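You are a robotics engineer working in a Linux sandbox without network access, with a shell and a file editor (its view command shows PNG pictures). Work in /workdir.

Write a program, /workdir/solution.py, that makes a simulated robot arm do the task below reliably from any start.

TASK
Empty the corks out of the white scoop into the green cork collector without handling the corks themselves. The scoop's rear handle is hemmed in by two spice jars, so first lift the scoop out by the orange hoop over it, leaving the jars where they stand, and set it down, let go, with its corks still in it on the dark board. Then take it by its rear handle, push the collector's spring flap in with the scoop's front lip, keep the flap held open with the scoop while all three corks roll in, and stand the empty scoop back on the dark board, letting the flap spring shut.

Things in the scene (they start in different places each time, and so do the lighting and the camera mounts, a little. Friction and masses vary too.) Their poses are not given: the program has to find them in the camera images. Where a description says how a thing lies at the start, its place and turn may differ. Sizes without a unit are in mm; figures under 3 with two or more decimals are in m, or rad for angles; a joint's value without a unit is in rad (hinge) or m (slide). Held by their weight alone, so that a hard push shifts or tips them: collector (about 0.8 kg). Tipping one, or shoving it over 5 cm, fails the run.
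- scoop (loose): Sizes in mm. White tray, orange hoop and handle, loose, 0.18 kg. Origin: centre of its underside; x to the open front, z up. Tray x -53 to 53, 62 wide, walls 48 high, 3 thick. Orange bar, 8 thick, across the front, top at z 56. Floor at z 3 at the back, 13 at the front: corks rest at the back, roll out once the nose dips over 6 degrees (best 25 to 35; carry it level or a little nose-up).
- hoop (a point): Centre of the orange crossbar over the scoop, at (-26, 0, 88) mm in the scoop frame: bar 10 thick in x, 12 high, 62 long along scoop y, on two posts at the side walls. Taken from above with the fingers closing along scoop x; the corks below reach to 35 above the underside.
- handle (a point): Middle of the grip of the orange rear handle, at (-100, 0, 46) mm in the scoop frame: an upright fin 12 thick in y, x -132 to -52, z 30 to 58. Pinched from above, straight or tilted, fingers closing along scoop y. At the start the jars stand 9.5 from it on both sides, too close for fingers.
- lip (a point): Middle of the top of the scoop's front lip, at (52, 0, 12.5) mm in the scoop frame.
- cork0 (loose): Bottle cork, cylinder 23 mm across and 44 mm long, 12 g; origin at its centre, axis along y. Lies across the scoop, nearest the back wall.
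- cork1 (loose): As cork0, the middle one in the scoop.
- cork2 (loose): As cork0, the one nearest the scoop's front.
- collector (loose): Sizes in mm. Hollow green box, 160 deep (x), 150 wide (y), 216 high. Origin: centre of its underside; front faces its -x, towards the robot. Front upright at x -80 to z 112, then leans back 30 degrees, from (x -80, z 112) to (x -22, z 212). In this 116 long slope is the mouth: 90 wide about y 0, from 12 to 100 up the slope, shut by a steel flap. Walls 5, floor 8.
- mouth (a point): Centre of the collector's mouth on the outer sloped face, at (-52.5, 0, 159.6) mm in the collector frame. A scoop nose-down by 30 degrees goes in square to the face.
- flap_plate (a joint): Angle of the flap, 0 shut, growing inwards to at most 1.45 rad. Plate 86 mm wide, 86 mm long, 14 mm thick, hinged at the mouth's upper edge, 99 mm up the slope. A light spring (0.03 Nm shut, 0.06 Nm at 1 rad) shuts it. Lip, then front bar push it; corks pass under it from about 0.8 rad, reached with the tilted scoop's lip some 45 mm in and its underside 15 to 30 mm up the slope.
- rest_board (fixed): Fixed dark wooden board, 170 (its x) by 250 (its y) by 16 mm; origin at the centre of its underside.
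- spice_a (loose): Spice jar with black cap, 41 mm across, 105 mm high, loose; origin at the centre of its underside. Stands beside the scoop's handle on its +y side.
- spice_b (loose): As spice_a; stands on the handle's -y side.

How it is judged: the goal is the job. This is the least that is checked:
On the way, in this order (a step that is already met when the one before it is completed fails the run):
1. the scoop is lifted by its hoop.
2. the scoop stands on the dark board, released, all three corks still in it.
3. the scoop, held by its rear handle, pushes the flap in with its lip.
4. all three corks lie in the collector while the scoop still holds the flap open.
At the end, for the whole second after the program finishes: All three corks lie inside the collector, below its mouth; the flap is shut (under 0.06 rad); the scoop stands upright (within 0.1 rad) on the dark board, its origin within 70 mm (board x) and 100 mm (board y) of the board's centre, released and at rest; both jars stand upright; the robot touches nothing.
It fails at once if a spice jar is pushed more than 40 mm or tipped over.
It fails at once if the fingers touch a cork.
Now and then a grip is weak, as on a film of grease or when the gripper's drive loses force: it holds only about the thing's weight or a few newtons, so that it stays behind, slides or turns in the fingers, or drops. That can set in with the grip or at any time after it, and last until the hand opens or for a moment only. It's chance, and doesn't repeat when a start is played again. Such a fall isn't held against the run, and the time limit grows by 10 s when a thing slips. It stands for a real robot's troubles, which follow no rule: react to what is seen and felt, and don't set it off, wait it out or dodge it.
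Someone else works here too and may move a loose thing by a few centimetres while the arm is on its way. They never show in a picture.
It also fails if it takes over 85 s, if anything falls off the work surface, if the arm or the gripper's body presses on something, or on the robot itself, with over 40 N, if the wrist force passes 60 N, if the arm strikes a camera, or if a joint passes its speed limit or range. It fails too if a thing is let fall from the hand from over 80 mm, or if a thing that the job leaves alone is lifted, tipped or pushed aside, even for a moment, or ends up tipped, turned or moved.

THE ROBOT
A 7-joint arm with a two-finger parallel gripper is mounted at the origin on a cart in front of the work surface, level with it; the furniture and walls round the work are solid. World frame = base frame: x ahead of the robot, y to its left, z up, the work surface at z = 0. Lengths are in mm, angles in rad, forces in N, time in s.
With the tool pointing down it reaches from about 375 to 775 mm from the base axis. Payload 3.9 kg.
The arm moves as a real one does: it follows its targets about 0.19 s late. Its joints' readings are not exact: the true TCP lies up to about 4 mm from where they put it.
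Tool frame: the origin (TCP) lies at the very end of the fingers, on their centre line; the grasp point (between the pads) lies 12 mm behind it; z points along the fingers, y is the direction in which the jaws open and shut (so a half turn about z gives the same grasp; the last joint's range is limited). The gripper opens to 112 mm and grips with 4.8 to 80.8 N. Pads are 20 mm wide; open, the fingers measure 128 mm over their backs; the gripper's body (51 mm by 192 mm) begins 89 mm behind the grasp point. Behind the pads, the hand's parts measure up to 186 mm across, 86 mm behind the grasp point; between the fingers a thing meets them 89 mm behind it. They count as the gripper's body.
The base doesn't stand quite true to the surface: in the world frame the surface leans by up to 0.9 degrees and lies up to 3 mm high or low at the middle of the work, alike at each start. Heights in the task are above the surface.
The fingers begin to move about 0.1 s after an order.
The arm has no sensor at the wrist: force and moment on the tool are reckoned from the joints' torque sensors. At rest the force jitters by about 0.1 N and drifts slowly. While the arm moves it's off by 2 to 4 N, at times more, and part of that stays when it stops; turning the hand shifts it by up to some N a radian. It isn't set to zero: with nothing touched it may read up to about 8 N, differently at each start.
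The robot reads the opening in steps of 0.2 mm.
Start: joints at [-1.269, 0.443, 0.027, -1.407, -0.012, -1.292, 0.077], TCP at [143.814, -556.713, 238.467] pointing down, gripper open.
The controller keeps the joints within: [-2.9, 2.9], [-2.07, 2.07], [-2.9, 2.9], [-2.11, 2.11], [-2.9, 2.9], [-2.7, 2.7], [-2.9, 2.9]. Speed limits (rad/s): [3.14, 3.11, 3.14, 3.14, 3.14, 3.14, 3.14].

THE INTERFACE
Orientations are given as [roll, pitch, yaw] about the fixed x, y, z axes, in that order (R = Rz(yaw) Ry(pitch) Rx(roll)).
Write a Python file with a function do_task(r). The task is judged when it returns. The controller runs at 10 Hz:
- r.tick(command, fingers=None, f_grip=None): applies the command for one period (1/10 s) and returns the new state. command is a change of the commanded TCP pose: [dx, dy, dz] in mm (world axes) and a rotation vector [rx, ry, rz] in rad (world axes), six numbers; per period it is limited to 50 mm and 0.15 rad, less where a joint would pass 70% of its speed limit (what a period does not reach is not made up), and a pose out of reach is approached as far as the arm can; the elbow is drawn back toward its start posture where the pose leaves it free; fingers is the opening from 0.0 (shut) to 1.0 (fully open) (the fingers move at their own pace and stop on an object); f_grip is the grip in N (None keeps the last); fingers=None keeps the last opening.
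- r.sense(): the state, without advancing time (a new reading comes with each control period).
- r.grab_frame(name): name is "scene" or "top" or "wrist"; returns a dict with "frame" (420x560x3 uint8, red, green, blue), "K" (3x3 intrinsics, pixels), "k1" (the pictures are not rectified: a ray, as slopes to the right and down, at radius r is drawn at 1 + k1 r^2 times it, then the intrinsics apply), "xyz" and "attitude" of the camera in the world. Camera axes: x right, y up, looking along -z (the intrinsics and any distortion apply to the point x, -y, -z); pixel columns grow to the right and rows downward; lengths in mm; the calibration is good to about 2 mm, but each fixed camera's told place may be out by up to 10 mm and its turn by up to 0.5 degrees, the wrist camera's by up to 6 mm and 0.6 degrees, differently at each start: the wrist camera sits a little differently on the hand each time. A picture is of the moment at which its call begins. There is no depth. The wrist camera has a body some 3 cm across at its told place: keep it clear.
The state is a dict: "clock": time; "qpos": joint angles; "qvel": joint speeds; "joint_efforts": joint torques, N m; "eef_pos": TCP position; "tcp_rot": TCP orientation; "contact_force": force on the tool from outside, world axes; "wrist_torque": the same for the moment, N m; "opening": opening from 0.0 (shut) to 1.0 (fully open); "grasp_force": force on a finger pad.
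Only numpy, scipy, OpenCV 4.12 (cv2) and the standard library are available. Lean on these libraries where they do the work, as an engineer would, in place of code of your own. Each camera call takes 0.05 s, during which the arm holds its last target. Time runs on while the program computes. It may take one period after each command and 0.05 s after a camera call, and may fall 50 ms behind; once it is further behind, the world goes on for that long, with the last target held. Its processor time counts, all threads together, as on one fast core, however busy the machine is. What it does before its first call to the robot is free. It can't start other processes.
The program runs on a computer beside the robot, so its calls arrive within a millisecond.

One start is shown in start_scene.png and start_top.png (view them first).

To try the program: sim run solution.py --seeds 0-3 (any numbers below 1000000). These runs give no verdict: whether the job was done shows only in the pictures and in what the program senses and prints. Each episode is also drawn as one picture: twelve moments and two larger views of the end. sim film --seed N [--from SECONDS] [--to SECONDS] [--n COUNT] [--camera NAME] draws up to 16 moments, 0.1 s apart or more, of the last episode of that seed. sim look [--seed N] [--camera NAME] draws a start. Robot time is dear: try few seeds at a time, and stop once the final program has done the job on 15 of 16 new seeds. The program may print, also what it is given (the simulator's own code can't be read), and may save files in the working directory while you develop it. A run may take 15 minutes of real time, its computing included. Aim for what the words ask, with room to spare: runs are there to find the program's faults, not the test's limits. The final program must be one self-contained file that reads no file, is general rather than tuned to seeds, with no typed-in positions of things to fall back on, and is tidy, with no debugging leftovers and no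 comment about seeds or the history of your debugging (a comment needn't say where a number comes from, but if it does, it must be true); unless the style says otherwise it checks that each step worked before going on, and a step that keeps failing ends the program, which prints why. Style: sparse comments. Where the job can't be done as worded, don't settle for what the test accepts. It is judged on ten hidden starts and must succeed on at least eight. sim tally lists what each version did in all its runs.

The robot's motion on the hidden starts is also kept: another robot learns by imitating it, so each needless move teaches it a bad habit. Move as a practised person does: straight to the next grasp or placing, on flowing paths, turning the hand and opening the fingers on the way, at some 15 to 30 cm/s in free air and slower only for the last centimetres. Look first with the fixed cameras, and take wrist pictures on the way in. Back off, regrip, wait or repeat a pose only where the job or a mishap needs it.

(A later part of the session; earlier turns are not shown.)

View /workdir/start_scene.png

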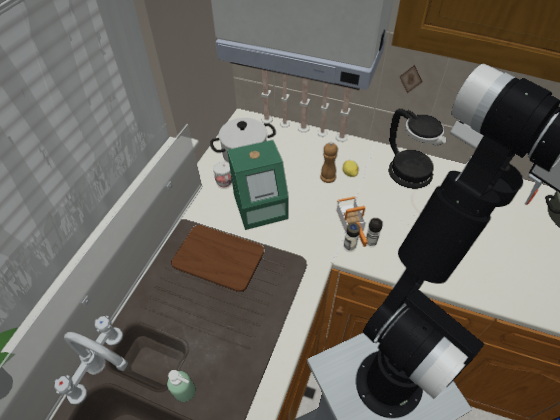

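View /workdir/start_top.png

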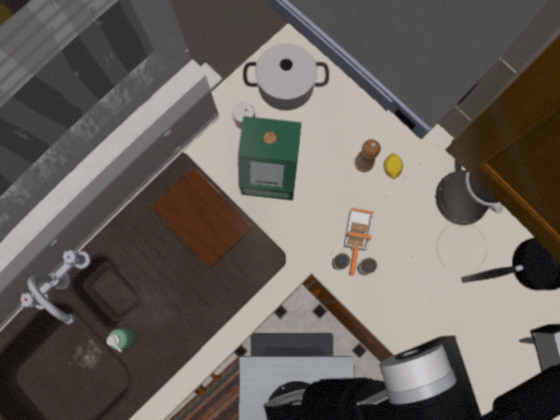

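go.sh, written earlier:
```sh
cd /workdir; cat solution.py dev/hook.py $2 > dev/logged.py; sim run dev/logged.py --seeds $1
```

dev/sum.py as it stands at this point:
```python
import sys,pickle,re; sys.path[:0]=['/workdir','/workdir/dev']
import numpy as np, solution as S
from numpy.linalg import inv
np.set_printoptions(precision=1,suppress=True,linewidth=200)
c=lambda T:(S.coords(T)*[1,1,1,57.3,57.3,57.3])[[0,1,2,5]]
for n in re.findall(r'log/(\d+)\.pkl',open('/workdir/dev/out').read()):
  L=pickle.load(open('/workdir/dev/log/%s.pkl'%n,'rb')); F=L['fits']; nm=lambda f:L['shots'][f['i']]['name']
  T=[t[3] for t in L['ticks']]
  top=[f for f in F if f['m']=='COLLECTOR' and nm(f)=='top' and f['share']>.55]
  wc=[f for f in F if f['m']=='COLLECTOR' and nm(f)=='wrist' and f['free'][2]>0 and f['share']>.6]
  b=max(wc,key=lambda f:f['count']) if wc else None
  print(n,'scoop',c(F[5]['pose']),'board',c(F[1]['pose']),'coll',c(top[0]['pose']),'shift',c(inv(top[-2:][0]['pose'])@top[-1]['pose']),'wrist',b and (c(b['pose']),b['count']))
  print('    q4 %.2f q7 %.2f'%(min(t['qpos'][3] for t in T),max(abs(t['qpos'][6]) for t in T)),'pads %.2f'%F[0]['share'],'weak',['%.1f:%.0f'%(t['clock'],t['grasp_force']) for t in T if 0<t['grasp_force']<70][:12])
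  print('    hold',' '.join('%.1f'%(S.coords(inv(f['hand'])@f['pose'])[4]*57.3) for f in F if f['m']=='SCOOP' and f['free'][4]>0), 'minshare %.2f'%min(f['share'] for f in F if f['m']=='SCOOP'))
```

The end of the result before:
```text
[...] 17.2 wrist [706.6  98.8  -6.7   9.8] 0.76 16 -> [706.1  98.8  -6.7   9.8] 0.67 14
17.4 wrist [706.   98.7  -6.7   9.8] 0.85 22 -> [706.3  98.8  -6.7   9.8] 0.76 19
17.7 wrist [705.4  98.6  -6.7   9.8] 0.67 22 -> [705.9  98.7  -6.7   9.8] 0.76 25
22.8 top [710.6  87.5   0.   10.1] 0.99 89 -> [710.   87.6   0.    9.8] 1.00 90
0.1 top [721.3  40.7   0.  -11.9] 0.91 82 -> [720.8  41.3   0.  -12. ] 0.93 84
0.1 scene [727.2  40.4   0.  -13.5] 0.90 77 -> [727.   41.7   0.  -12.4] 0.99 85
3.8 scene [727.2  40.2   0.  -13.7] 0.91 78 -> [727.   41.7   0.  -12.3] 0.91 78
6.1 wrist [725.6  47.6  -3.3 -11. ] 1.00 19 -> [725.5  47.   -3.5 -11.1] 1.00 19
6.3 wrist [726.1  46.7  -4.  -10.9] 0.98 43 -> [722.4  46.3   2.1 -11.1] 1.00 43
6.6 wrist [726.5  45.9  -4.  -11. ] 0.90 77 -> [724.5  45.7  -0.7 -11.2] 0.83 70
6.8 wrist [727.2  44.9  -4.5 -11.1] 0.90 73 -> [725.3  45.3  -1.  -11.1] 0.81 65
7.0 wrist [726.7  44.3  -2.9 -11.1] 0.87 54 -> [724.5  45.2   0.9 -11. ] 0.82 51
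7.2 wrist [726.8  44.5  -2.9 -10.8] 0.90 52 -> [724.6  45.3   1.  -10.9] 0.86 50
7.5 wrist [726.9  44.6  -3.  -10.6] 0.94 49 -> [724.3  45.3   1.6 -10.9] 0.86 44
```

```bash
cd /workdir; cat > dev/z3.py <<'E'
import sys,pickle,re; sys.path[:0]=['/workdir','/workdir/dev']
import numpy as np, cv2, solution as S
from numpy.linalg import inv
np.set_printoptions(precision=1,suppress=True,linewidth=200)
c=lambda T:(S.coords(T)*[1,1,1,57.3,57.3,57.3])[[0,1,2,5]]
for n in sys.argv[1:]+re.findall(r'log/(\d+)\.pkl',open('/workdir/dev/out').read()):
  L=pickle.load(open('/workdir/dev/log/%s.pkl'%n,'rb')); F=L['fits']
  for g in L['shots']: g['frame']=cv2.imdecode(g['frame'],1)
  w=S.View(L['shots'][0]).white; w=w*230/w.max()
  cl=[f['pose'][:3,3] for f in F if f['m']=='SCOOP' and f['hand'] is not None and f['free'][0]==30 and f['free'][2]==0]
  a,b=cl[0],cl[-1]-(0,0,16); out=[]
  for f in F:
    g=L['shots'][f['i']]
    if f['m']!='COLLECTOR' or g['name']!='wrist': continue
    v=S.View(g,w); v.T=f['T']; v.clear=np.unpackbits(f['clear']).reshape(420,560)
    if f['free'][2]:
        if f['count']>55: C=f['pose']; out.append('pass %.1f(%d)'%(C[2,3],f['count']))
        continue
    o=S.fit(v,S.COLLECTOR._replace(holes=[]),f['pose'],(10,10,10,0,0,.1),(14,5,2))
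    if o.count>15: out.append('%.1f: %.1f,%.1f(%d)'%(g['t'],o.pose[0,3],o.pose[2,3],o.count))
  d=(b-a)[:2]; t=(C[:2,3]-a[:2])@d/(d@d)
  print(n,'line %.1f'%(a[2]+t*(b[2]-a[2])),' '.join(out))
E
sh dev/go.sh 11-14 | tee dev/out | grep -v drawn; python3 dev/sum.py; python3 dev/z3.py 7871051218
```

```text
seed 11: ran (21.88 s, 0.68 s of it while the program computed)
  peaks (forces smoothed over 0.04 s; joint_speed as a share of its limit): {'wrist_N': 18.92, 'joint_speed': 0.46}
  printed:
    8.6 DBG board z 0.9595037444117893 1.7598143093228913
    11.7 DBG cork 0.6253926268804761
    20.4 DBG end 0.0
    20.5 DBG flap 1.008257692661441
    20.5 done: the scoop is emptied and back on the board
    /workdir/dev/log/8173813249.pkl
seed 12: ran (22.27 s, 0.47 s of it while the program computed)
  peaks (forces smoothed over 0.04 s; joint_speed as a share of its limit): {'wrist_N': 23.42, 'joint_speed': 0.44}
  printed:
    8.7 DBG board z 2.5582452269405804 3.1964997966725974
    11.8 DBG cork 0.5952123552123552
    20.8 DBG end 0.0
    20.9 DBG flap 0.9987861006396136
    20.9 done: the scoop is emptied and back on the board
    /workdir/dev/log/8162574669.pkl
seed 13: ran (40.53 s, 1.23 s of it while the program computed)
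  peaks (forces smoothed over 0.04 s; joint_speed as a share of its limit): {'wrist_N': 44.37, 'joint_speed': 0.43}; upsets: ['collector was moved 32 mm at 14.5 s']
  printed:
    8.6 DBG board z 2.9015686286018023 4.8596998249395185
    11.9 DBG cork 0.5301055245189323
    17.1 a cork stays behind: tipping further
    19.1 a cork stays behind: tipping further
    25.4 DBG end 0.0
    25.4 mishap: a cork is still in the scoop
    26.9 the collector has been moved
    27.1 DBG cork 0.0
    27.9 mishap: the grip gives way
    29.6 DBG cork 0.0
    38.9 DBG end 0.0
    39.0 DBG flap 0.9867424320346669
    39.0 done: the scoop is emptied and back on the board
    /workdir/dev/log/8215972507.pkl
seed 14: ran (26.58 s, 0.28 s of it while the program computed)
  peaks (forces smoothed over 0.04 s; joint_speed as a share of its limit): {'wrist_N': 21.75, 'joint_speed': 0.47}
  printed:
    4.6 mishap: the grip gives way
    11.8 DBG board z 2.8700603381765704 2.890744513321607
    15.1 DBG cork 0.4488917238080051
    25.1 DBG end 0.0
    25.2 DBG flap 1.0047446100388888
    25.2 done: the scoop is emptied and back on the board
    /workdir/dev/log/8175460791.pkl
4 run
8173813249 scoop [ 482.3 -209.9    0.   -26.8] board [433.2 270.2   0.  107.7] coll [677.2  26.4   0.  -15.7] shift [-0.5 -0.1  0.   0.3] wrist (array([700.8,  35.5, -12.6, -15. ]), 60)
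    q4 -2.05 q7 2.20 pads 1.00 weak []
    hold 5.9 9.8 9.9 6.3 6.3 6.3 6.3 6.3 6.3 6.3 6.3 6.3 6.3 6.0 6.7 5.8 6.6 5.6 6.2 5.2 5.5 5.2 5.8 5.2 5.8 5.8 5.7 6.4 5.9 5.9 6.0 5.8 5.9 5.9 5.9 5.9 5.9 5.9 minshare 0.16
8162574669 scoop [ 502.9 -134.2    0.   -18.7] board [463.1 343.9   0.  107. ] coll [667.6  60.9   0.  -11. ] shift [ 4.4 -0.   0.  -0.1] wrist (array([671.4,  61.4,  -1.8, -10.4]), 68)
    q4 -2.06 q7 2.28 pads 1.00 weak []
    hold 5.8 6.1 6.2 6.2 6.2 6.3 6.3 6.3 6.3 6.3 6.3 6.3 6.3 6.3 6.4 7.5 8.8 9.0 8.3 9.1 8.7 8.7 8.7 8.8 8.8 8.8 8.8 minshare 0.00
8215972507 scoop [ 554.7 -204.3    0.   -11.1] board [488.1 356.6   0.  103.2] coll [749.7  68.4   0.   -8.2] shift [-0.  0.  0.  0.] wrist (array([736.7,  68.6,  -0.9,  -7.1]), 69)
    q4 -1.96 q7 2.31 pads 1.00 weak ['27.2:69', '27.4:48', '27.5:48', '27.7:48', '27.8:48']
    hold 5.7 5.9 5.9 5.9 5.9 5.9 5.9 5.9 5.9 5.9 5.5 5.6 5.6 4.7 3.0 2.8 -0.8 2.6 -0.5 2.8 -0.5 2.8 -0.6 1.9 -0.8 1.7 -2.5 89.4 1.7 -2.4 86.9 1.8 -2.4 88.8 1.4 -2.4 78.0 2.0 -2.4 87.1 1.7 -2.5 85.6 1.8 -2.2 54.1 -0.1 -2.3 68.0 1.7 -2.3 61.1 1.9 -2.3 53.2 -0.7 -2.3 85.5 -2.3 -2.4 53.4 -4.2 -1.7 46.8 -4.2 -2.9 -0.8 2.3 3.0 3.0 3.0 3.0 3.0 3.0 5.7 5.7 5.8 6.7 8.7 5.8 5.9 6.0 6.0 6.0 6.1 6.0 6.1 6.1 6.1 6.1 6.0 6.1 6.0 6.2 6.3 6.4 6.3 6.5 6.5 6.0 6.1 6.0 6.0 6.0 6.0 6.0 6.0 minshare 0.07
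8175460791 scoop [ 458.2 -206.5    0.   -51.9] board [482.5 363.8   0.  128.1] coll [680.1  15.4   0.   12.6] shift [ 0.  -0.1  0.  -0. ] wrist (array([684.8,  10. ,  -1.1,  13.4]), 64)
    q4 -2.08 q7 2.37 pads 1.00 weak ['4.4:28']
    hold 5.8 6.1 6.1 6.1 6.1 6.1 6.1 6.1 6.1 6.1 6.1 6.1 6.1 6.1 6.0 6.3 10.4 10.5 9.8 10.9 10.5 10.5 10.5 10.5 10.6 10.5 10.5 10.6 10.6 10.6 minshare 0.72
7871051218 line 0.1 pass -6.7(87) pass -1.3(69) 15.2: 715.8,-7.2(22) 15.7: 714.7,-6.7(21) 16.2: 710.8,-6.6(26) 16.4: 710.3,-0.5(30) 16.7: 710.1,-0.2(32) 16.9: 709.5,-0.6(32) 17.2: 708.4,-1.9(20) 17.4: 708.2,-2.9(25) 17.7: 707.8,-3.4(31)
8173813249 line -0.6 pass -3.7(56) pass -12.6(60) 13.6: 698.4,-12.6(17) 13.9: 693.9,-9.1(21) 14.1: 693.1,-1.8(32) 14.4: 693.2,-0.6(32) 14.6: 692.7,-1.0(31) 14.9: 691.7,-1.7(31) 15.1: 691.0,-2.8(23) 15.4: 691.0,-3.0(29) 15.6: 690.3,-2.3(32)
8162574669 line -0.7 pass -1.8(68) pass -0.1(58) 13.7: 672.3,-1.8(21) 14.2: 670.9,-1.7(23) 14.4: 670.5,-0.3(30) 14.7: 670.3,-0.2(31) 14.9: 670.0,-0.2(29) 15.2: 668.7,-1.9(18) 15.4: 669.0,-1.7(22) 15.7: 672.7,-2.2(28)
8215972507 line 0.4 pass -0.9(69) pass 0.5(66) 13.7: 739.6,-0.9(16) 14.2: 737.0,-0.8(21) 14.5: 736.5,1.8(27) 32.2: 763.9,1.4(23) 32.5: 763.6,2.0(28) 32.7: 763.4,1.9(31) 33.0: 762.9,1.3(29) 33.2: 762.2,0.2(21) 33.5: 762.0,-0.1(26) 33.7: 762.0,0.4(31)
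8175460791 line -1.3 pass -0.9(57) pass -1.1(64) 17.4: 686.4,-1.5(26) 17.9: 684.0,-1.1(21) 18.2: 683.4,0.8(26) 18.4: 683.3,1.2(28) 18.7: 682.9,0.9(29) 18.9: 682.2,0.1(30) 19.2: 681.5,-0.9(22) 19.4: 681.4,-1.1(29)
```

```bash
cd /workdir; python3 dev/show.py 8215972507 fp 13.4 18 | cut -c1-120 | head -50; python3 dev/show.py 8215972507 t 13.4 21 | cut -c1-90; cp dev/a.png dev/b.png; python3 dev/show.py 8175460791 p 10 16; python3 dev/show.py 8173813249 f 11.5 13
```

View /workdir/dev/b.png

View /workdir/dev/a.png

```text
45 13.46 top COLLE 0.94 88 [749.5  68.4   0.    0.    0.   -8.2] 
46 13.71 wrist SCOOP 0.90 54 [539.1 187.1 131.8   0.   -1.8   1. ] [ 87.    0.7 -31.2   0.2   5.9   0.5]
46 13.71 wrist COLLE 0.94 15 [739.6  66.2  -0.9   0.    0.   -7.2] 
47 13.96 top COLLE 0.95 89 [749.   68.4   0.    0.    0.   -8.2] 
48 14.21 wrist SCOOP 0.97 58 [574.4  90.7 137.5   0.1  -1.9  -6.9] [ 87.    0.7 -31.2   0.2   5.9   0.5]
48 14.21 wrist COLLE 0.95 21 [737.   67.7  -0.9   0.    0.   -7.2] 
49 14.46 wrist SCOOP 0.98 59 [592.8  83.2 134.1  -0.1  -0.8  -7.3] [ 87.    0.7 -31.2   0.2   5.9   0.5]
49 14.46 wrist COLLE 0.96 26 [736.5  67.3  -0.9   0.    0.   -7.7] 
50 14.71 wrist SCOOP 0.90 56 [610.8  82.4 132.7  -0.1   0.5  -7.3] [ 87.3   0.7 -30.5   0.2   5.5   0.5]
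50 14.71 wrist COLLE 0.07 2 [741.2  66.7  -0.9   0.    0.   -7.7] 
51 14.96 wrist SCOOP 0.89 55 [623.7  81.4 132.8  -0.2   5.1  -7.6] [ 87.2   0.7 -30.6   0.2   5.6   0.5]
51 14.96 wrist COLLE 0.07 2 [731.2  68.   -0.9   0.    0.   -7.7] 
52 15.21 wrist SCOOP 0.89 55 [630.5  80.9 137.9  -0.2  13.2  -7.8] [ 87.2   0.7 -30.7   0.2   5.6   0.5]
52 15.21 wrist COLLE 0.13 4 [735.8  67.4  -0.9   0.    0.   -7.7] 
53 15.46 wrist SCOOP 0.84 49 [638.8  79.9 138.8  -0.1  18.5  -7.8] [ 87.8   0.7 -29.3   0.2   4.7   0.5]
53 15.46 wrist COLLE 0.05 1 [744.6  66.2  -0.9   0.    0.   -7.7] 
54 15.71 wrist SCOOP 0.84 48 [651.1  80.7 139.7   0.3  20.7  -7.6] [ 88.8   0.7 -26.6   0.2   3.    0.5]
54 15.71 wrist COLLE 0.03 1 [727.5  68.6  -0.9   0.    0.   -7.7] 
55 16.06 wrist SCOOP 0.28 16 [656.9  79.7 136.1   0.3  24.5  -7.3] [ 88.9   0.7 -26.3   0.2   2.8   0.5]
55 16.06 wrist SCOOP 0.77 46 [660.2  79.2 137.3   0.3  20.9  -7.3] [ 91.5   0.8 -23.9   0.2  -0.8   0.5]
56 16.31 wrist SCOOP 0.29 17 [657.4  79.7 136.9   0.3  24.6  -7.3] [ 89.    0.7 -26.    0.2   2.6   0.5]
56 16.31 wrist SCOOP 0.73 44 [660.3  79.3 137.9   0.3  21.5  -7.3] [ 91.3   0.8 -24.    0.2  -0.5   0.5]
57 16.56 wrist SCOOP 0.26 15 [657.2  79.7 136.6   0.3  24.9  -7.2] [ 88.9   0.7 -26.3   0.2   2.8   0.5]
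57 16.56 wrist SCOOP 0.73 44 [660.3  79.3 138.    0.3  21.5  -7.3] [ 91.3   0.8 -23.9   0.2  -0.5   0.5]
58 16.81 wrist SCOOP 0.28 16 [657.2  79.7 136.6   0.3  24.9  -7.3] [ 88.9   0.7 -26.2   0.2   2.8   0.5]
58 16.81 wrist SCOOP 0.78 47 [660.3  79.3 137.9   0.3  21.5  -7.3] [ 91.3   0.8 -23.8   0.2  -0.6   0.5]
59 17.06 wrist SCOOP 0.27 17 [658.2  79.6 137.7   0.3  24.   -7.3] [ 89.4   0.7 -24.9   0.2   1.9   0.5]
59 17.06 wrist SCOOP 0.78 47 [660.6  79.2 137.9   0.3  21.4  -7.3] [ 91.5   0.8 -23.8   0.2  -0.8   0.5]
60 17.71 wrist SCOOP 0.26 16 [658.   78.7 140.1   0.3  29.4  -7.1] [ 89.5   0.7 -24.6   0.2   1.7   0.5]
60 17.71 wrist SCOOP 0.62 40 [661.7  78.2 140.9   0.3  25.2  -7.2] [ 92.5   0.8 -22.2   0.2  -2.5   0.5]
60 17.71 wrist SCOOP 0.21 32 [547.8  92.8 126.  179.5  62.9 172.3] [ -2.3   0.2 -88.8  17.8  89.4  18.3]
13.46 [  8.1 -23.1   3.6] 0.04 [429.4 242.6 140.9] [-0.1  2.8 -1. ] w11.4 g80 q4 -1.93 [ 0
13.61 [ 11.  -35.2   1.3] 0.06 [441.4 207.5 148.7] [ 1.   0.6 -1.5] w11.4 g80 q4 -1.92 [-0
13.71 [  6.1 -23.7   0.3] 0.04 [448.7 185.6 150.9] [-0.9  3.3 -0.8] w11.4 g80 q4 -1.92 [ 1
13.86 [ 10.5 -28.    0.4] 0.05 [458.8 149.4 152.5] [ 0.1  1.9 -3.2] w11.4 g80 q4 -1.92 [ 0
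13.96 [ 8.2 -8.6  0.4] 0.01 [465.7 130.1 154.6] [-0.9  2.1 -1.4] w11.4 g80 q4 -1.92 [ 0.9 
14.11 [11.6 -2.7  0.4] 0.01 [477.4 107.5 157.4] [ 0.8  0.6 -1.3] w11.4 g80 q4 -1.90 [-0.3 
14.21 [ 7.8 -1.   0.2] 0.01 [484.6 101.6 156.5] [-0.1  0.8 -1.9] w11.4 g80 q4 -1.88 [ 0.7 
14.36 [11.8 -1.4  0.4] 0.01 [496.3  95.5 155.1] [ 0.3  2.6 -2.6] w11.4 g80 q4 -1.84 [ 0.5 
14.46 [ 7.7 -0.8  0.3] 0.01 [503.5  94.7 154.9] [ 1.6  2.8 -3. ] w11.4 g80 q4 -1.82 [ 1.2 
14.61 [10.9 -0.3  0.7] 0.02 [514.8  94.  154.7] [-1.8  2.  -2.2] w11.4 g80 q4 -1.77 [ 2.4 
14.71 [ 6.4 -0.4  1.9] 0.03 [521.9  94.  155.5] [-1.9  0.9 -1.2] w11.4 g80 q4 -1.74 [2.3 4
14.86 [ 7.1 -0.8 11.4] 0.09 [532.5  93.4 157.2] [-2.1  2.1  0.4] w11.4 g80 q4 -1.68 [ 2.3 
14.96 [ 3.4 -0.4  8.3] 0.06 [537.   93.2 162.7] [-3.1  2.6  1.1] w11.4 g80 q4 -1.61 [ 2.5 
15.11 [ 6.7 -0.9  9.2] 0.09 [545.4  92.7 172.5] [ 0.3  2.4 -0.2] w11.4 g80 q4 -1.49 [ 1.7 
15.21 [ 4.7 -0.6  1.2] 0.04 [548.9  92.2 179.9] [-1.5  4.1  0.9] w11.4 g80 q4 -1.41 [ 1.3 
15.36 [ 8.  -1.1  1. ] 0.04 [556.8  91.2 185. ] [-1.7  2.7  2.8] w11.4 g80 q4 -1.30 [ 2.7 
15.46 [ 6.  -0.8  0.5] 0.02 [561.2  90.6 188.1] [-2.   2.8  7. ] w11.4 g80 q4 -1.24 [ 3.9 
15.61 [ 9.5 -1.3  0.5] 0.03 [569.9  90.5 190.1] [-4.4  2.2 11.1] w11.4 g80 q4 -1.16 [ 4.8 
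15.71 [ 6.6 -0.9  0.2] 0.02 [575.2  90.7 192. ] [-4.4  3.  13.2] w11.4 g80 q4 -1.11 [ 4.1 
15.86 [ 3.6 -0.5  0. ] 0.01 [583.5  89.9 191.9] [-7.9  4.8 16.6] w11.4 g80 q4 -1.03 [ 6.4 
15.96 [0. 0. 0.] 0.00 [584.1  89.2 192.7] [-17.    4.3  21.1] w11.4 g80 q4 -1.00 [ 7.5 39.
16.06 [0. 0. 0.] 0.00 [584.6  88.8 193.4] [-19.6   3.2  22.8] w11.4 g80 q4 -0.98 [ 8.9 47.
16.21 [0. 0. 0.] 0.00 [585.1  88.8 194.1] [-20.4   3.1  23.2] w11.4 g80 q4 -0.97 [ 9.3 50.
16.31 [0. 0. 0.] 0.00 [585.2  88.8 194.3] [-20.9   3.2  22.5] w11.4 g80 q4 -0.97 [ 9.2 50.
16.46 [0. 0. 0.] 0.00 [585.2  88.9 194.3] [-21.    3.1  23. ] w11.4 g80 q4 -0.97 [ 9.1 51.
16.56 [0. 0. 0.] 0.00 [585.3  88.8 194.4] [-21.3   3.   23.4] w11.4 g80 q4 -0.97 [ 9.1 51.
16.71 [0. 0. 0.] 0.00 [585.2  88.8 194.4] [-21.7   3.1  24. ] w11.4 g80 q4 -0.97 [ 8.9 53.
16.81 [0. 0. 0.] 0.00 [585.3  88.8 194.4] [-22.1   3.2  24.3] w11.4 g80 q4 -0.97 [ 8.9 54.
16.96 [0. 0. 0.] 0.00 [585.3  88.8 194.3] [-22.4   3.1  24.7] w11.4 g80 q4 -0.97 [ 8.8 55.
17.06 [0. 0. 0.] 0.00 [585.3  88.8 194.3] [-22.7   2.9  25.1] w11.4 g80 q4 -0.97 [ 8.9 56.
17.21 [ 1.1 -0.1  1.2] 0.01 [585.3  88.8 194.3] [-20.8   3.3  23.7] w11.4 g80 q4 -0.97 [ 9
17.31 [ 3.1 -0.4  3.6] 0.04 [586.   88.9 195.7] [-19.    4.4  20. ] w11.4 g80 q4 -0.96 [ 8
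17.41 [ 2.5 -0.3  2.9] 0.03 [587.8  88.8 198.7] [-20.    3.7  22.7] w11.4 g80 q4 -0.92 [ 8
17.51 [ 0.5 -0.1  0.6] 0.01 [589.5  88.1 201.6] [-22.9   2.9  29.8] w11.4 g80 q4 -0.86 [ 7
17.61 [0. 0. 0.] 0.00 [590.3  87.4 202.8] [-24.9   1.9  30.1] w11.4 g80 q4 -0.82 [ 8.7 67.
17.71 [0. 0. 0.] 0.00 [590.7  87.1 203.5] [-24.5   1.8  30.2] w11.4 g80 q4 -0.80 [ 8.8 67.
17.91 [0. 0. 0.] 0.00 [591.4  87.1 204.4] [-24.1   2.5  27.9] w11.4 g80 q4 -0.79 [ 8.6 64.
18.01 [0. 0. 0.] 0.00 [591.4  87.1 204.5] [-24.1   2.2  27.9] w11.4 g80 q4 -0.79 [ 8.9 63.
18.21 [0. 0. 0.] 0.00 [591.4  87.1 204.6] [-24.2   2.2  28. ] w11.4 g80 q4 -0.79 [ 8.8 64.
18.31 [0. 0. 0.] 0.00 [591.5  87.1 204.6] [-24.6   2.2  28.2] w11.4 g80 q4 -0.79 [ 8.8 64.
18.51 [0. 0. 0.] 0.00 [591.5  87.1 204.6] [-24.9   2.1  28.5] w11.4 g80 q4 -0.79 [ 8.8 65.
18.61 [0. 0. 0.] 0.00 [591.5  87.  204.6] [-25.    2.3  28.8] w11.4 g80 q4 -0.79 [ 8.7 66.
18.82 [0. 0. 0.] 0.00 [591.5  87.  204.6] [-25.5   2.2  29. ] w11.4 g80 q4 -0.79 [ 8.8 67.
18.92 [0. 0. 0.] 0.00 [591.5  87.  204.6] [-25.5   2.2  29.2] w11.4 g80 q4 -0.79 [ 8.9 68.
19.17 [ 1.4 -0.2  1.4] 0.01 [591.5  87.  204.7] [-24.1   2.3  27.5] w11.4 g80 q4 -0.79 [ 9
19.27 [ 3.8 -0.5  4. ] 0.04 [592.4  87.1 206. ] [-22.1   2.7  23.3] w11.4 g80 q4 -0.78 [ 8
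19.37 [ 2.4 -0.3  2.6] 0.02 [594.6  86.9 209.1] [-23.    3.6  23.5] w11.4 g80 q4 -0.73 [ 7
19.47 [ 0.3 -0.   0.3] 0.00 [596.4  86.3 211.7] [-25.7   3.1  30.6] w11.4 g80 q4 -0.66 [ 7
19.57 [0. 0. 0.] 0.00 [597.3  85.6 213. ] [-27.1   3.3  34.7] w11.6 g80 q4 -0.62 [ 8.8 81.
19.67 [0. 0. 0.] 0.00 [597.9  85.4 213.9] [-27.    3.8  32.4] w11.6 g80 q4 -0.60 [ 9.4 79.
19.87 [0. 0. 0.] 0.00 [598.3  85.4 214.6] [-27.1   3.7  30.7] w11.6 g80 q4 -0.59 [ 9.6 77.
19.97 [0. 0. 0.] 0.00 [598.3  85.4 214.7] [-27.    3.6  30.4] w11.6 g80 q4 -0.59 [ 9.7 77.
20.17 [0. 0. 0.] 0.00 [598.4  85.4 214.7] [-27.1   3.5  30.5] w11.6 g80 q4 -0.59 [ 9.7 77.
20.27 [0. 0. 0.] 0.00 [598.4  85.4 214.6] [-27.    3.6  30.2] w11.6 g80 q4 -0.59 [10.  77.
20.42 [0. 0. 0.] 0.00 [598.4  85.5 214.6] [-27.6   3.7  31.1] w11.6 g80 q4 -0.59 [10.  80.
20.52 [0. 0. 0.] 0.00 [598.4  85.5 214.6] [-27.3   3.6  30.9] w11.6 g80 q4 -0.59 [10.3 79.
20.73 [0. 0. 0.] 0.00 [598.5  85.5 214.7] [-27.6   3.4  31.1] w11.6 g80 q4 -0.59 [10.3 80.
20.82 [0. 0. 0.] 0.00 [598.5  85.4 214.7] [-27.8   3.3  31. ] w11.6 g80 q4 -0.59 [10.3 80.
36 11.68 wrist SCOOP 0.56 41 [494.9 288.7  17.8   0.    0.   19.5] [ 86.5   0.9 -31.    0.2   5.7   0.5]
37 11.83 wrist SCOOP 0.64 47 [495.2 288.8  17.6   0.    0.2  19.4] [ 86.4   0.9 -31.3   0.2   5.9   0.5]
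37 11.83 wrist SCOOP 0.61 48 [489.5 286.8   9.8   0.    4.1  19.4] [ 79.6   0.9 -38.4   0.2   9.8   0.5]
37 11.83 wrist SCOOP 0.60 48 [489.4 286.7  10.    0.    4.2  19.4] [ 79.5   0.9 -38.3   0.2   9.9   0.5]
38 12.03 wrist SCOOP 0.81 58 [496.  290.   18.3   0.1   0.4  19.5] [ 86.1   0.9 -31.9   0.2   6.3   0.5]
39 12.18 wrist SCOOP 0.79 57 [494.8 288.9  18.4   0.    0.7  19.5] [ 86.1   0.9 -31.9   0.2   6.3   0.5]
40 12.33 wrist SCOOP 0.81 58 [494.2 288.1  21.9  -0.    0.6  19.5] [ 86.1   0.9 -31.9   0.2   6.3   0.5]
41 12.48 wrist SCOOP 0.68 49 [494.7 288.2  28.2  -0.    0.2  19.5] [ 86.1   0.9 -31.9   0.2   6.3   0.5]
42 12.63 wrist SCOOP 0.81 58 [494.8 288.2  35.6  -0.   -0.2  19.5] [ 86.1   0.9 -31.9   0.2   6.3   0.5]
43 12.88 top COLLE 1.00 92 [677.2  26.4   0.    0.    0.  -15.8]
```

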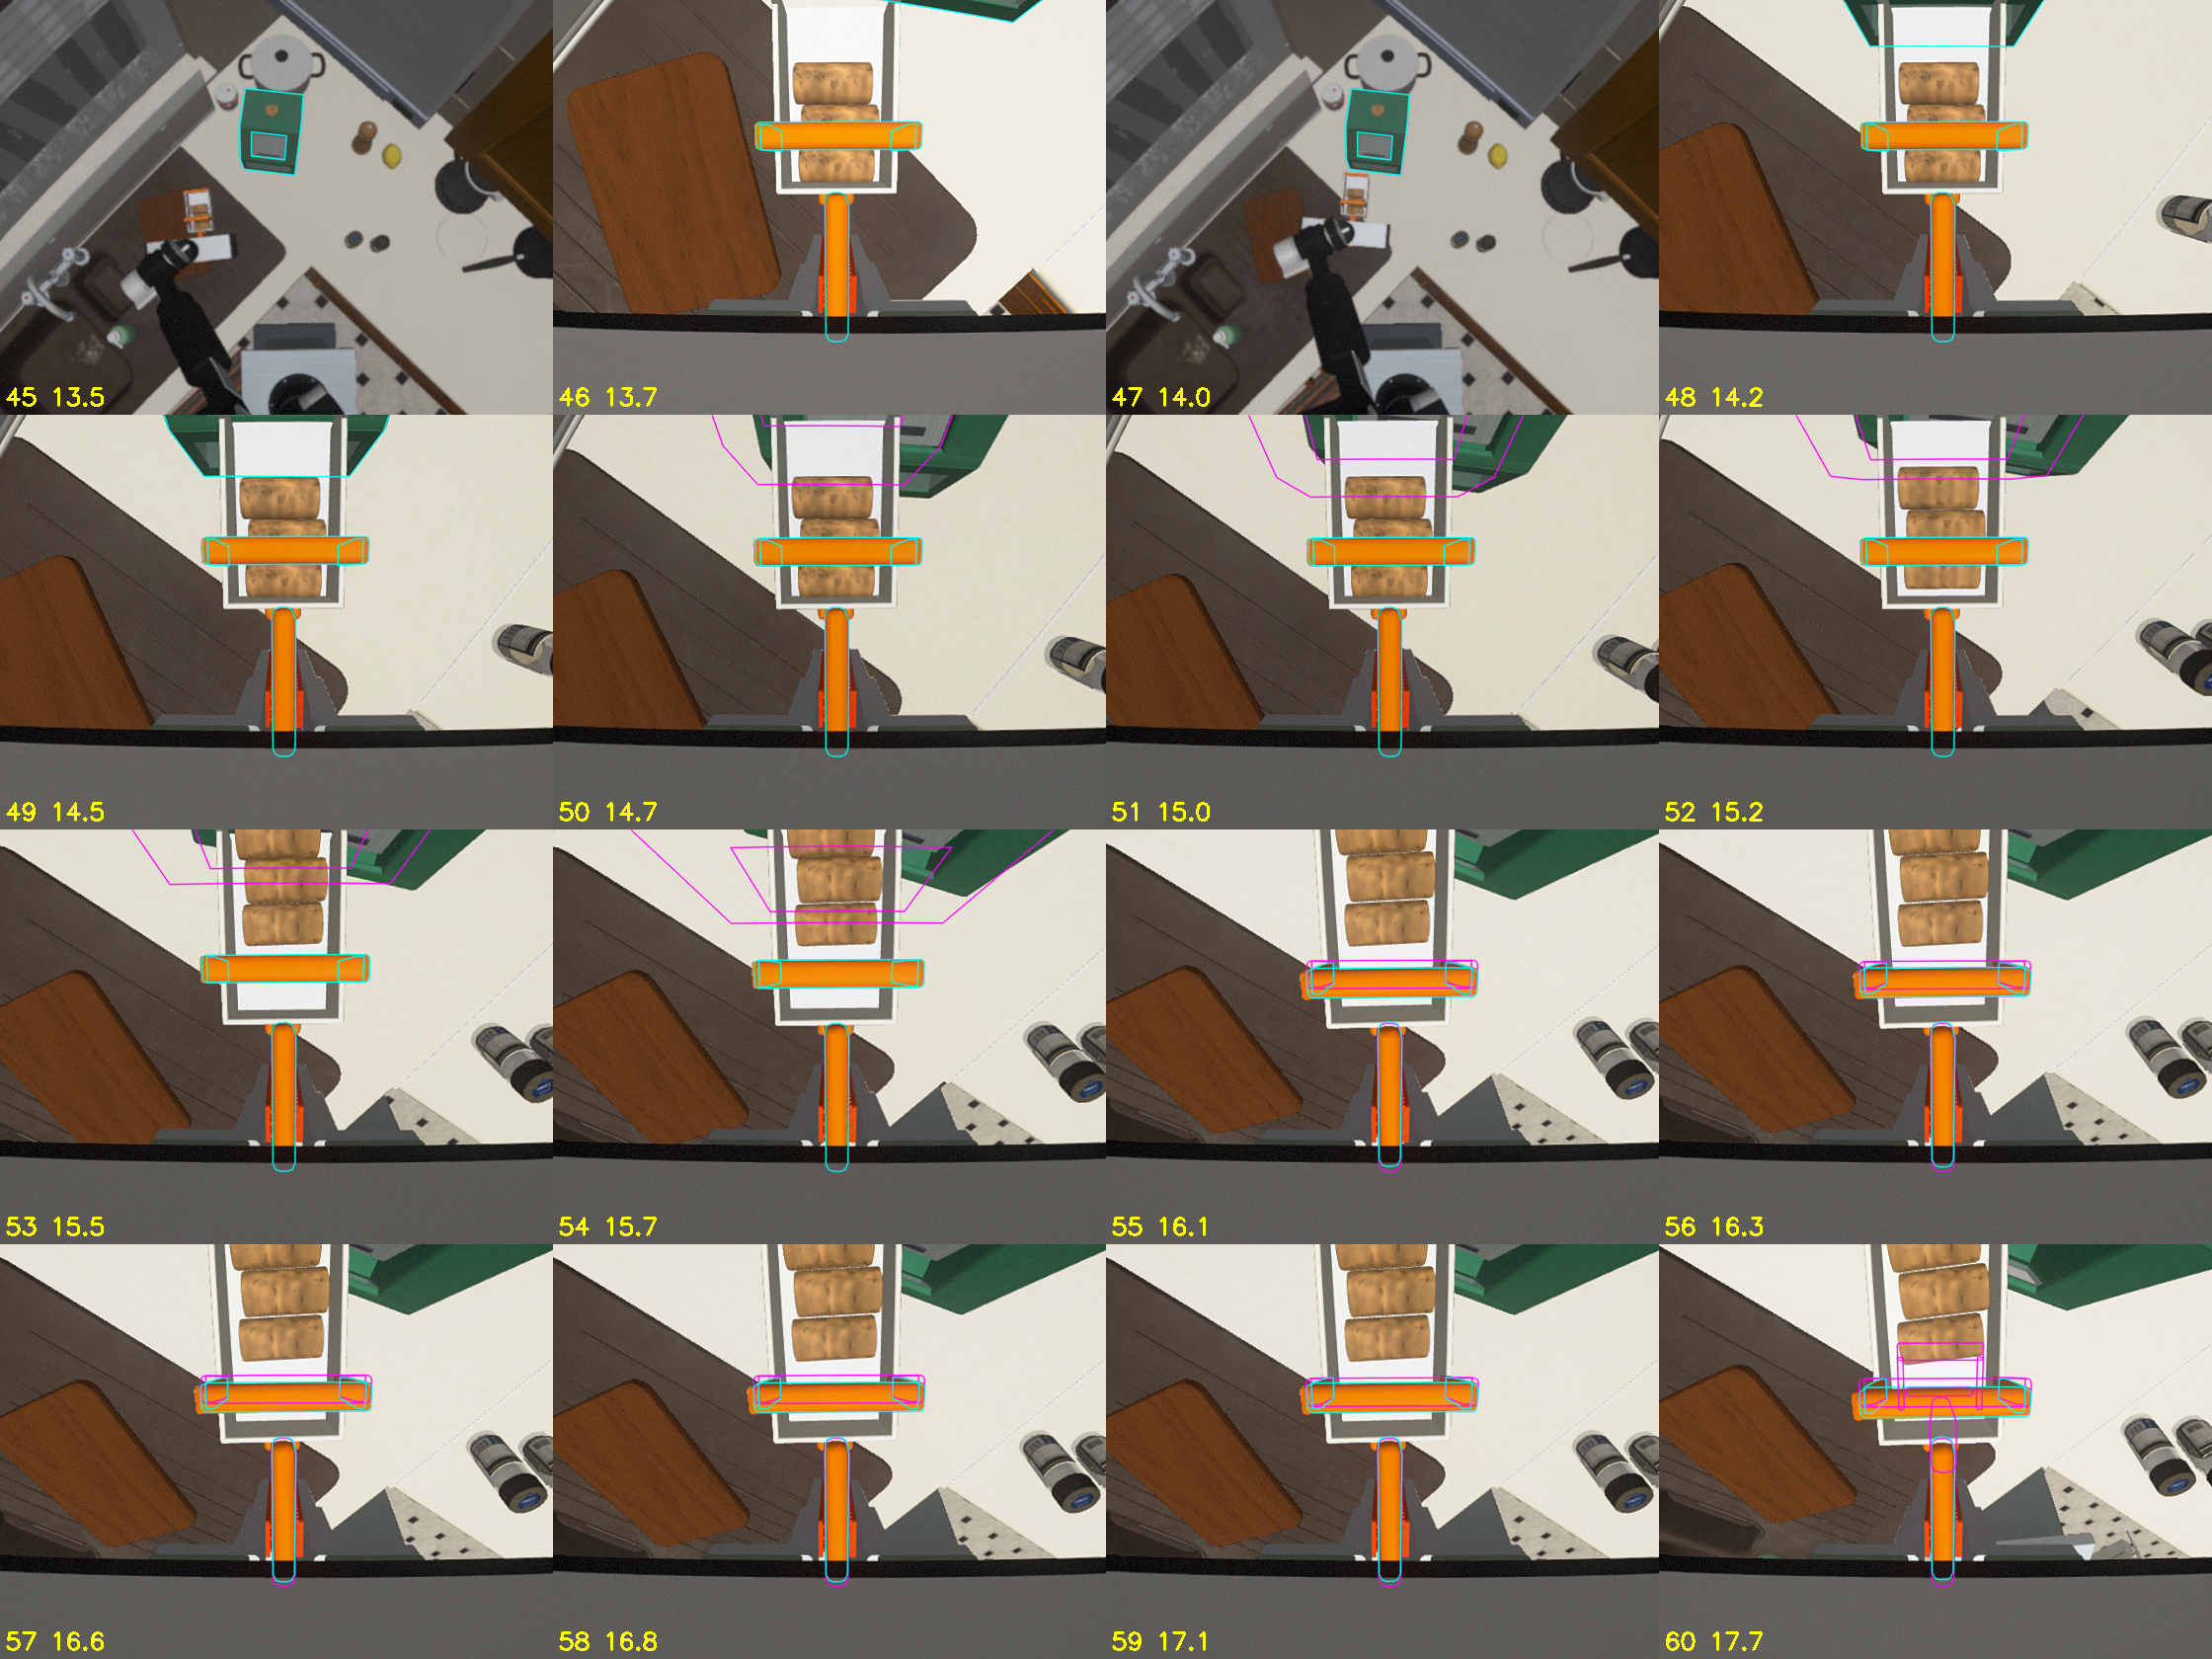

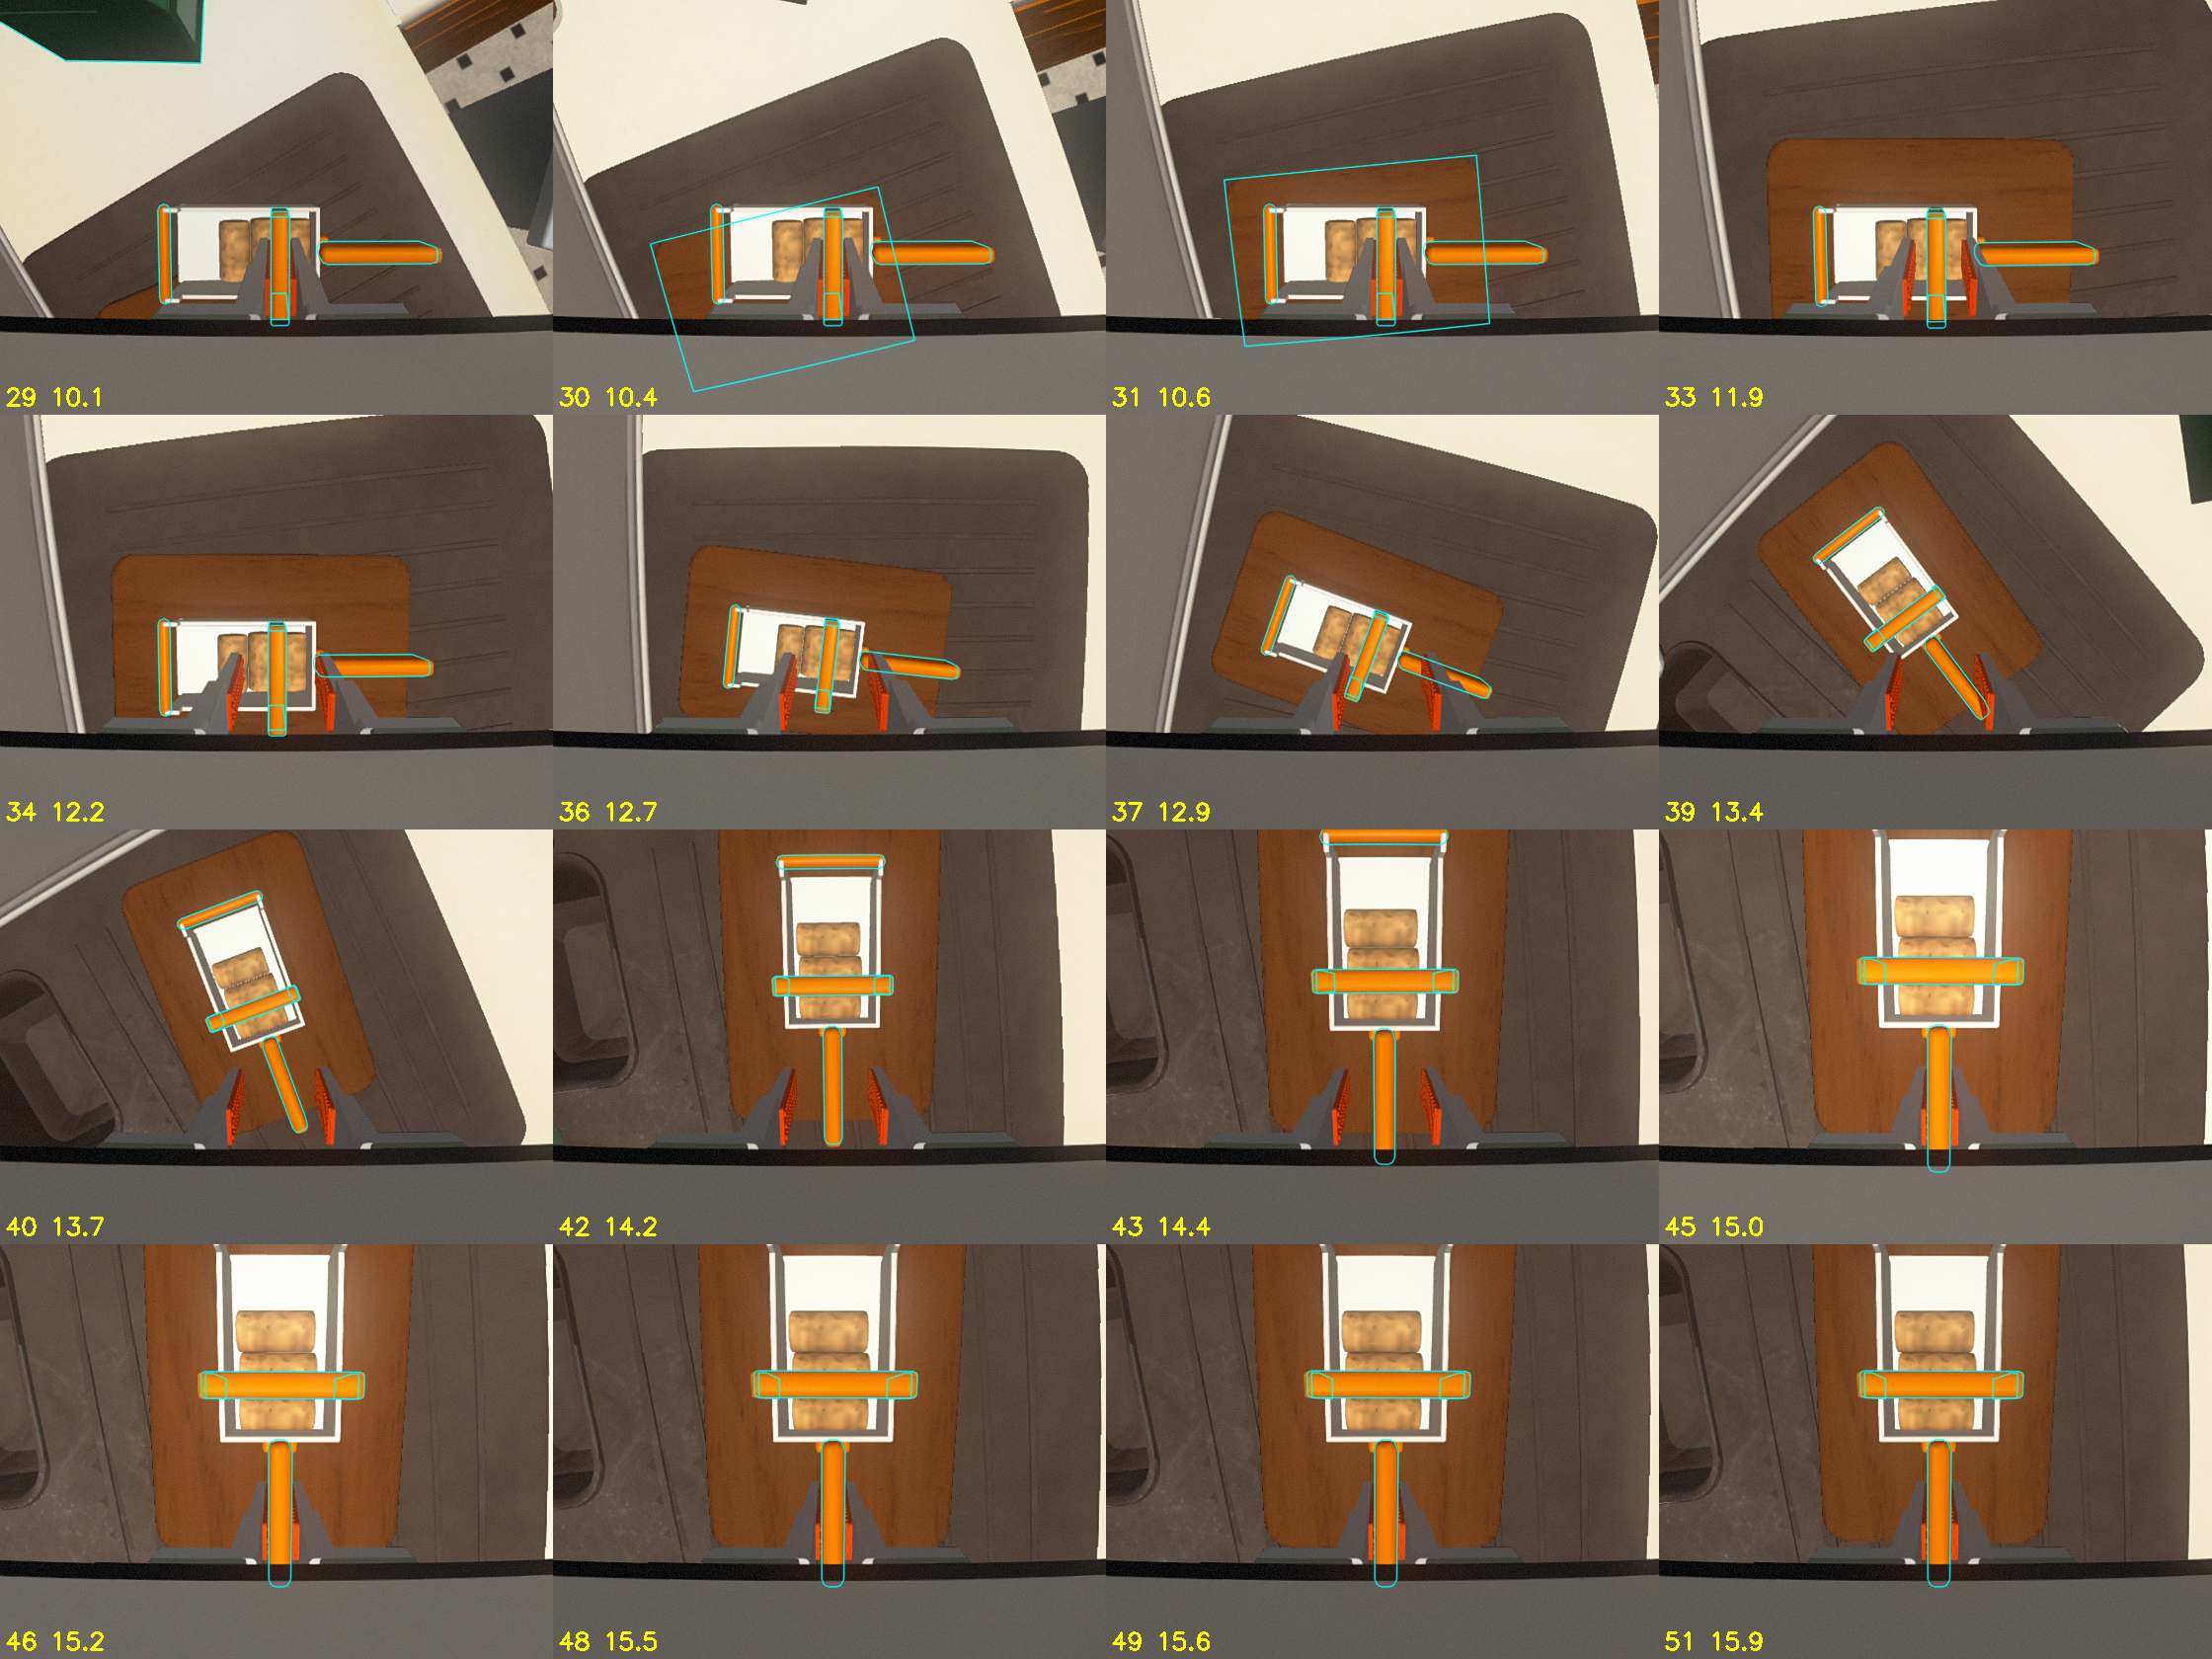

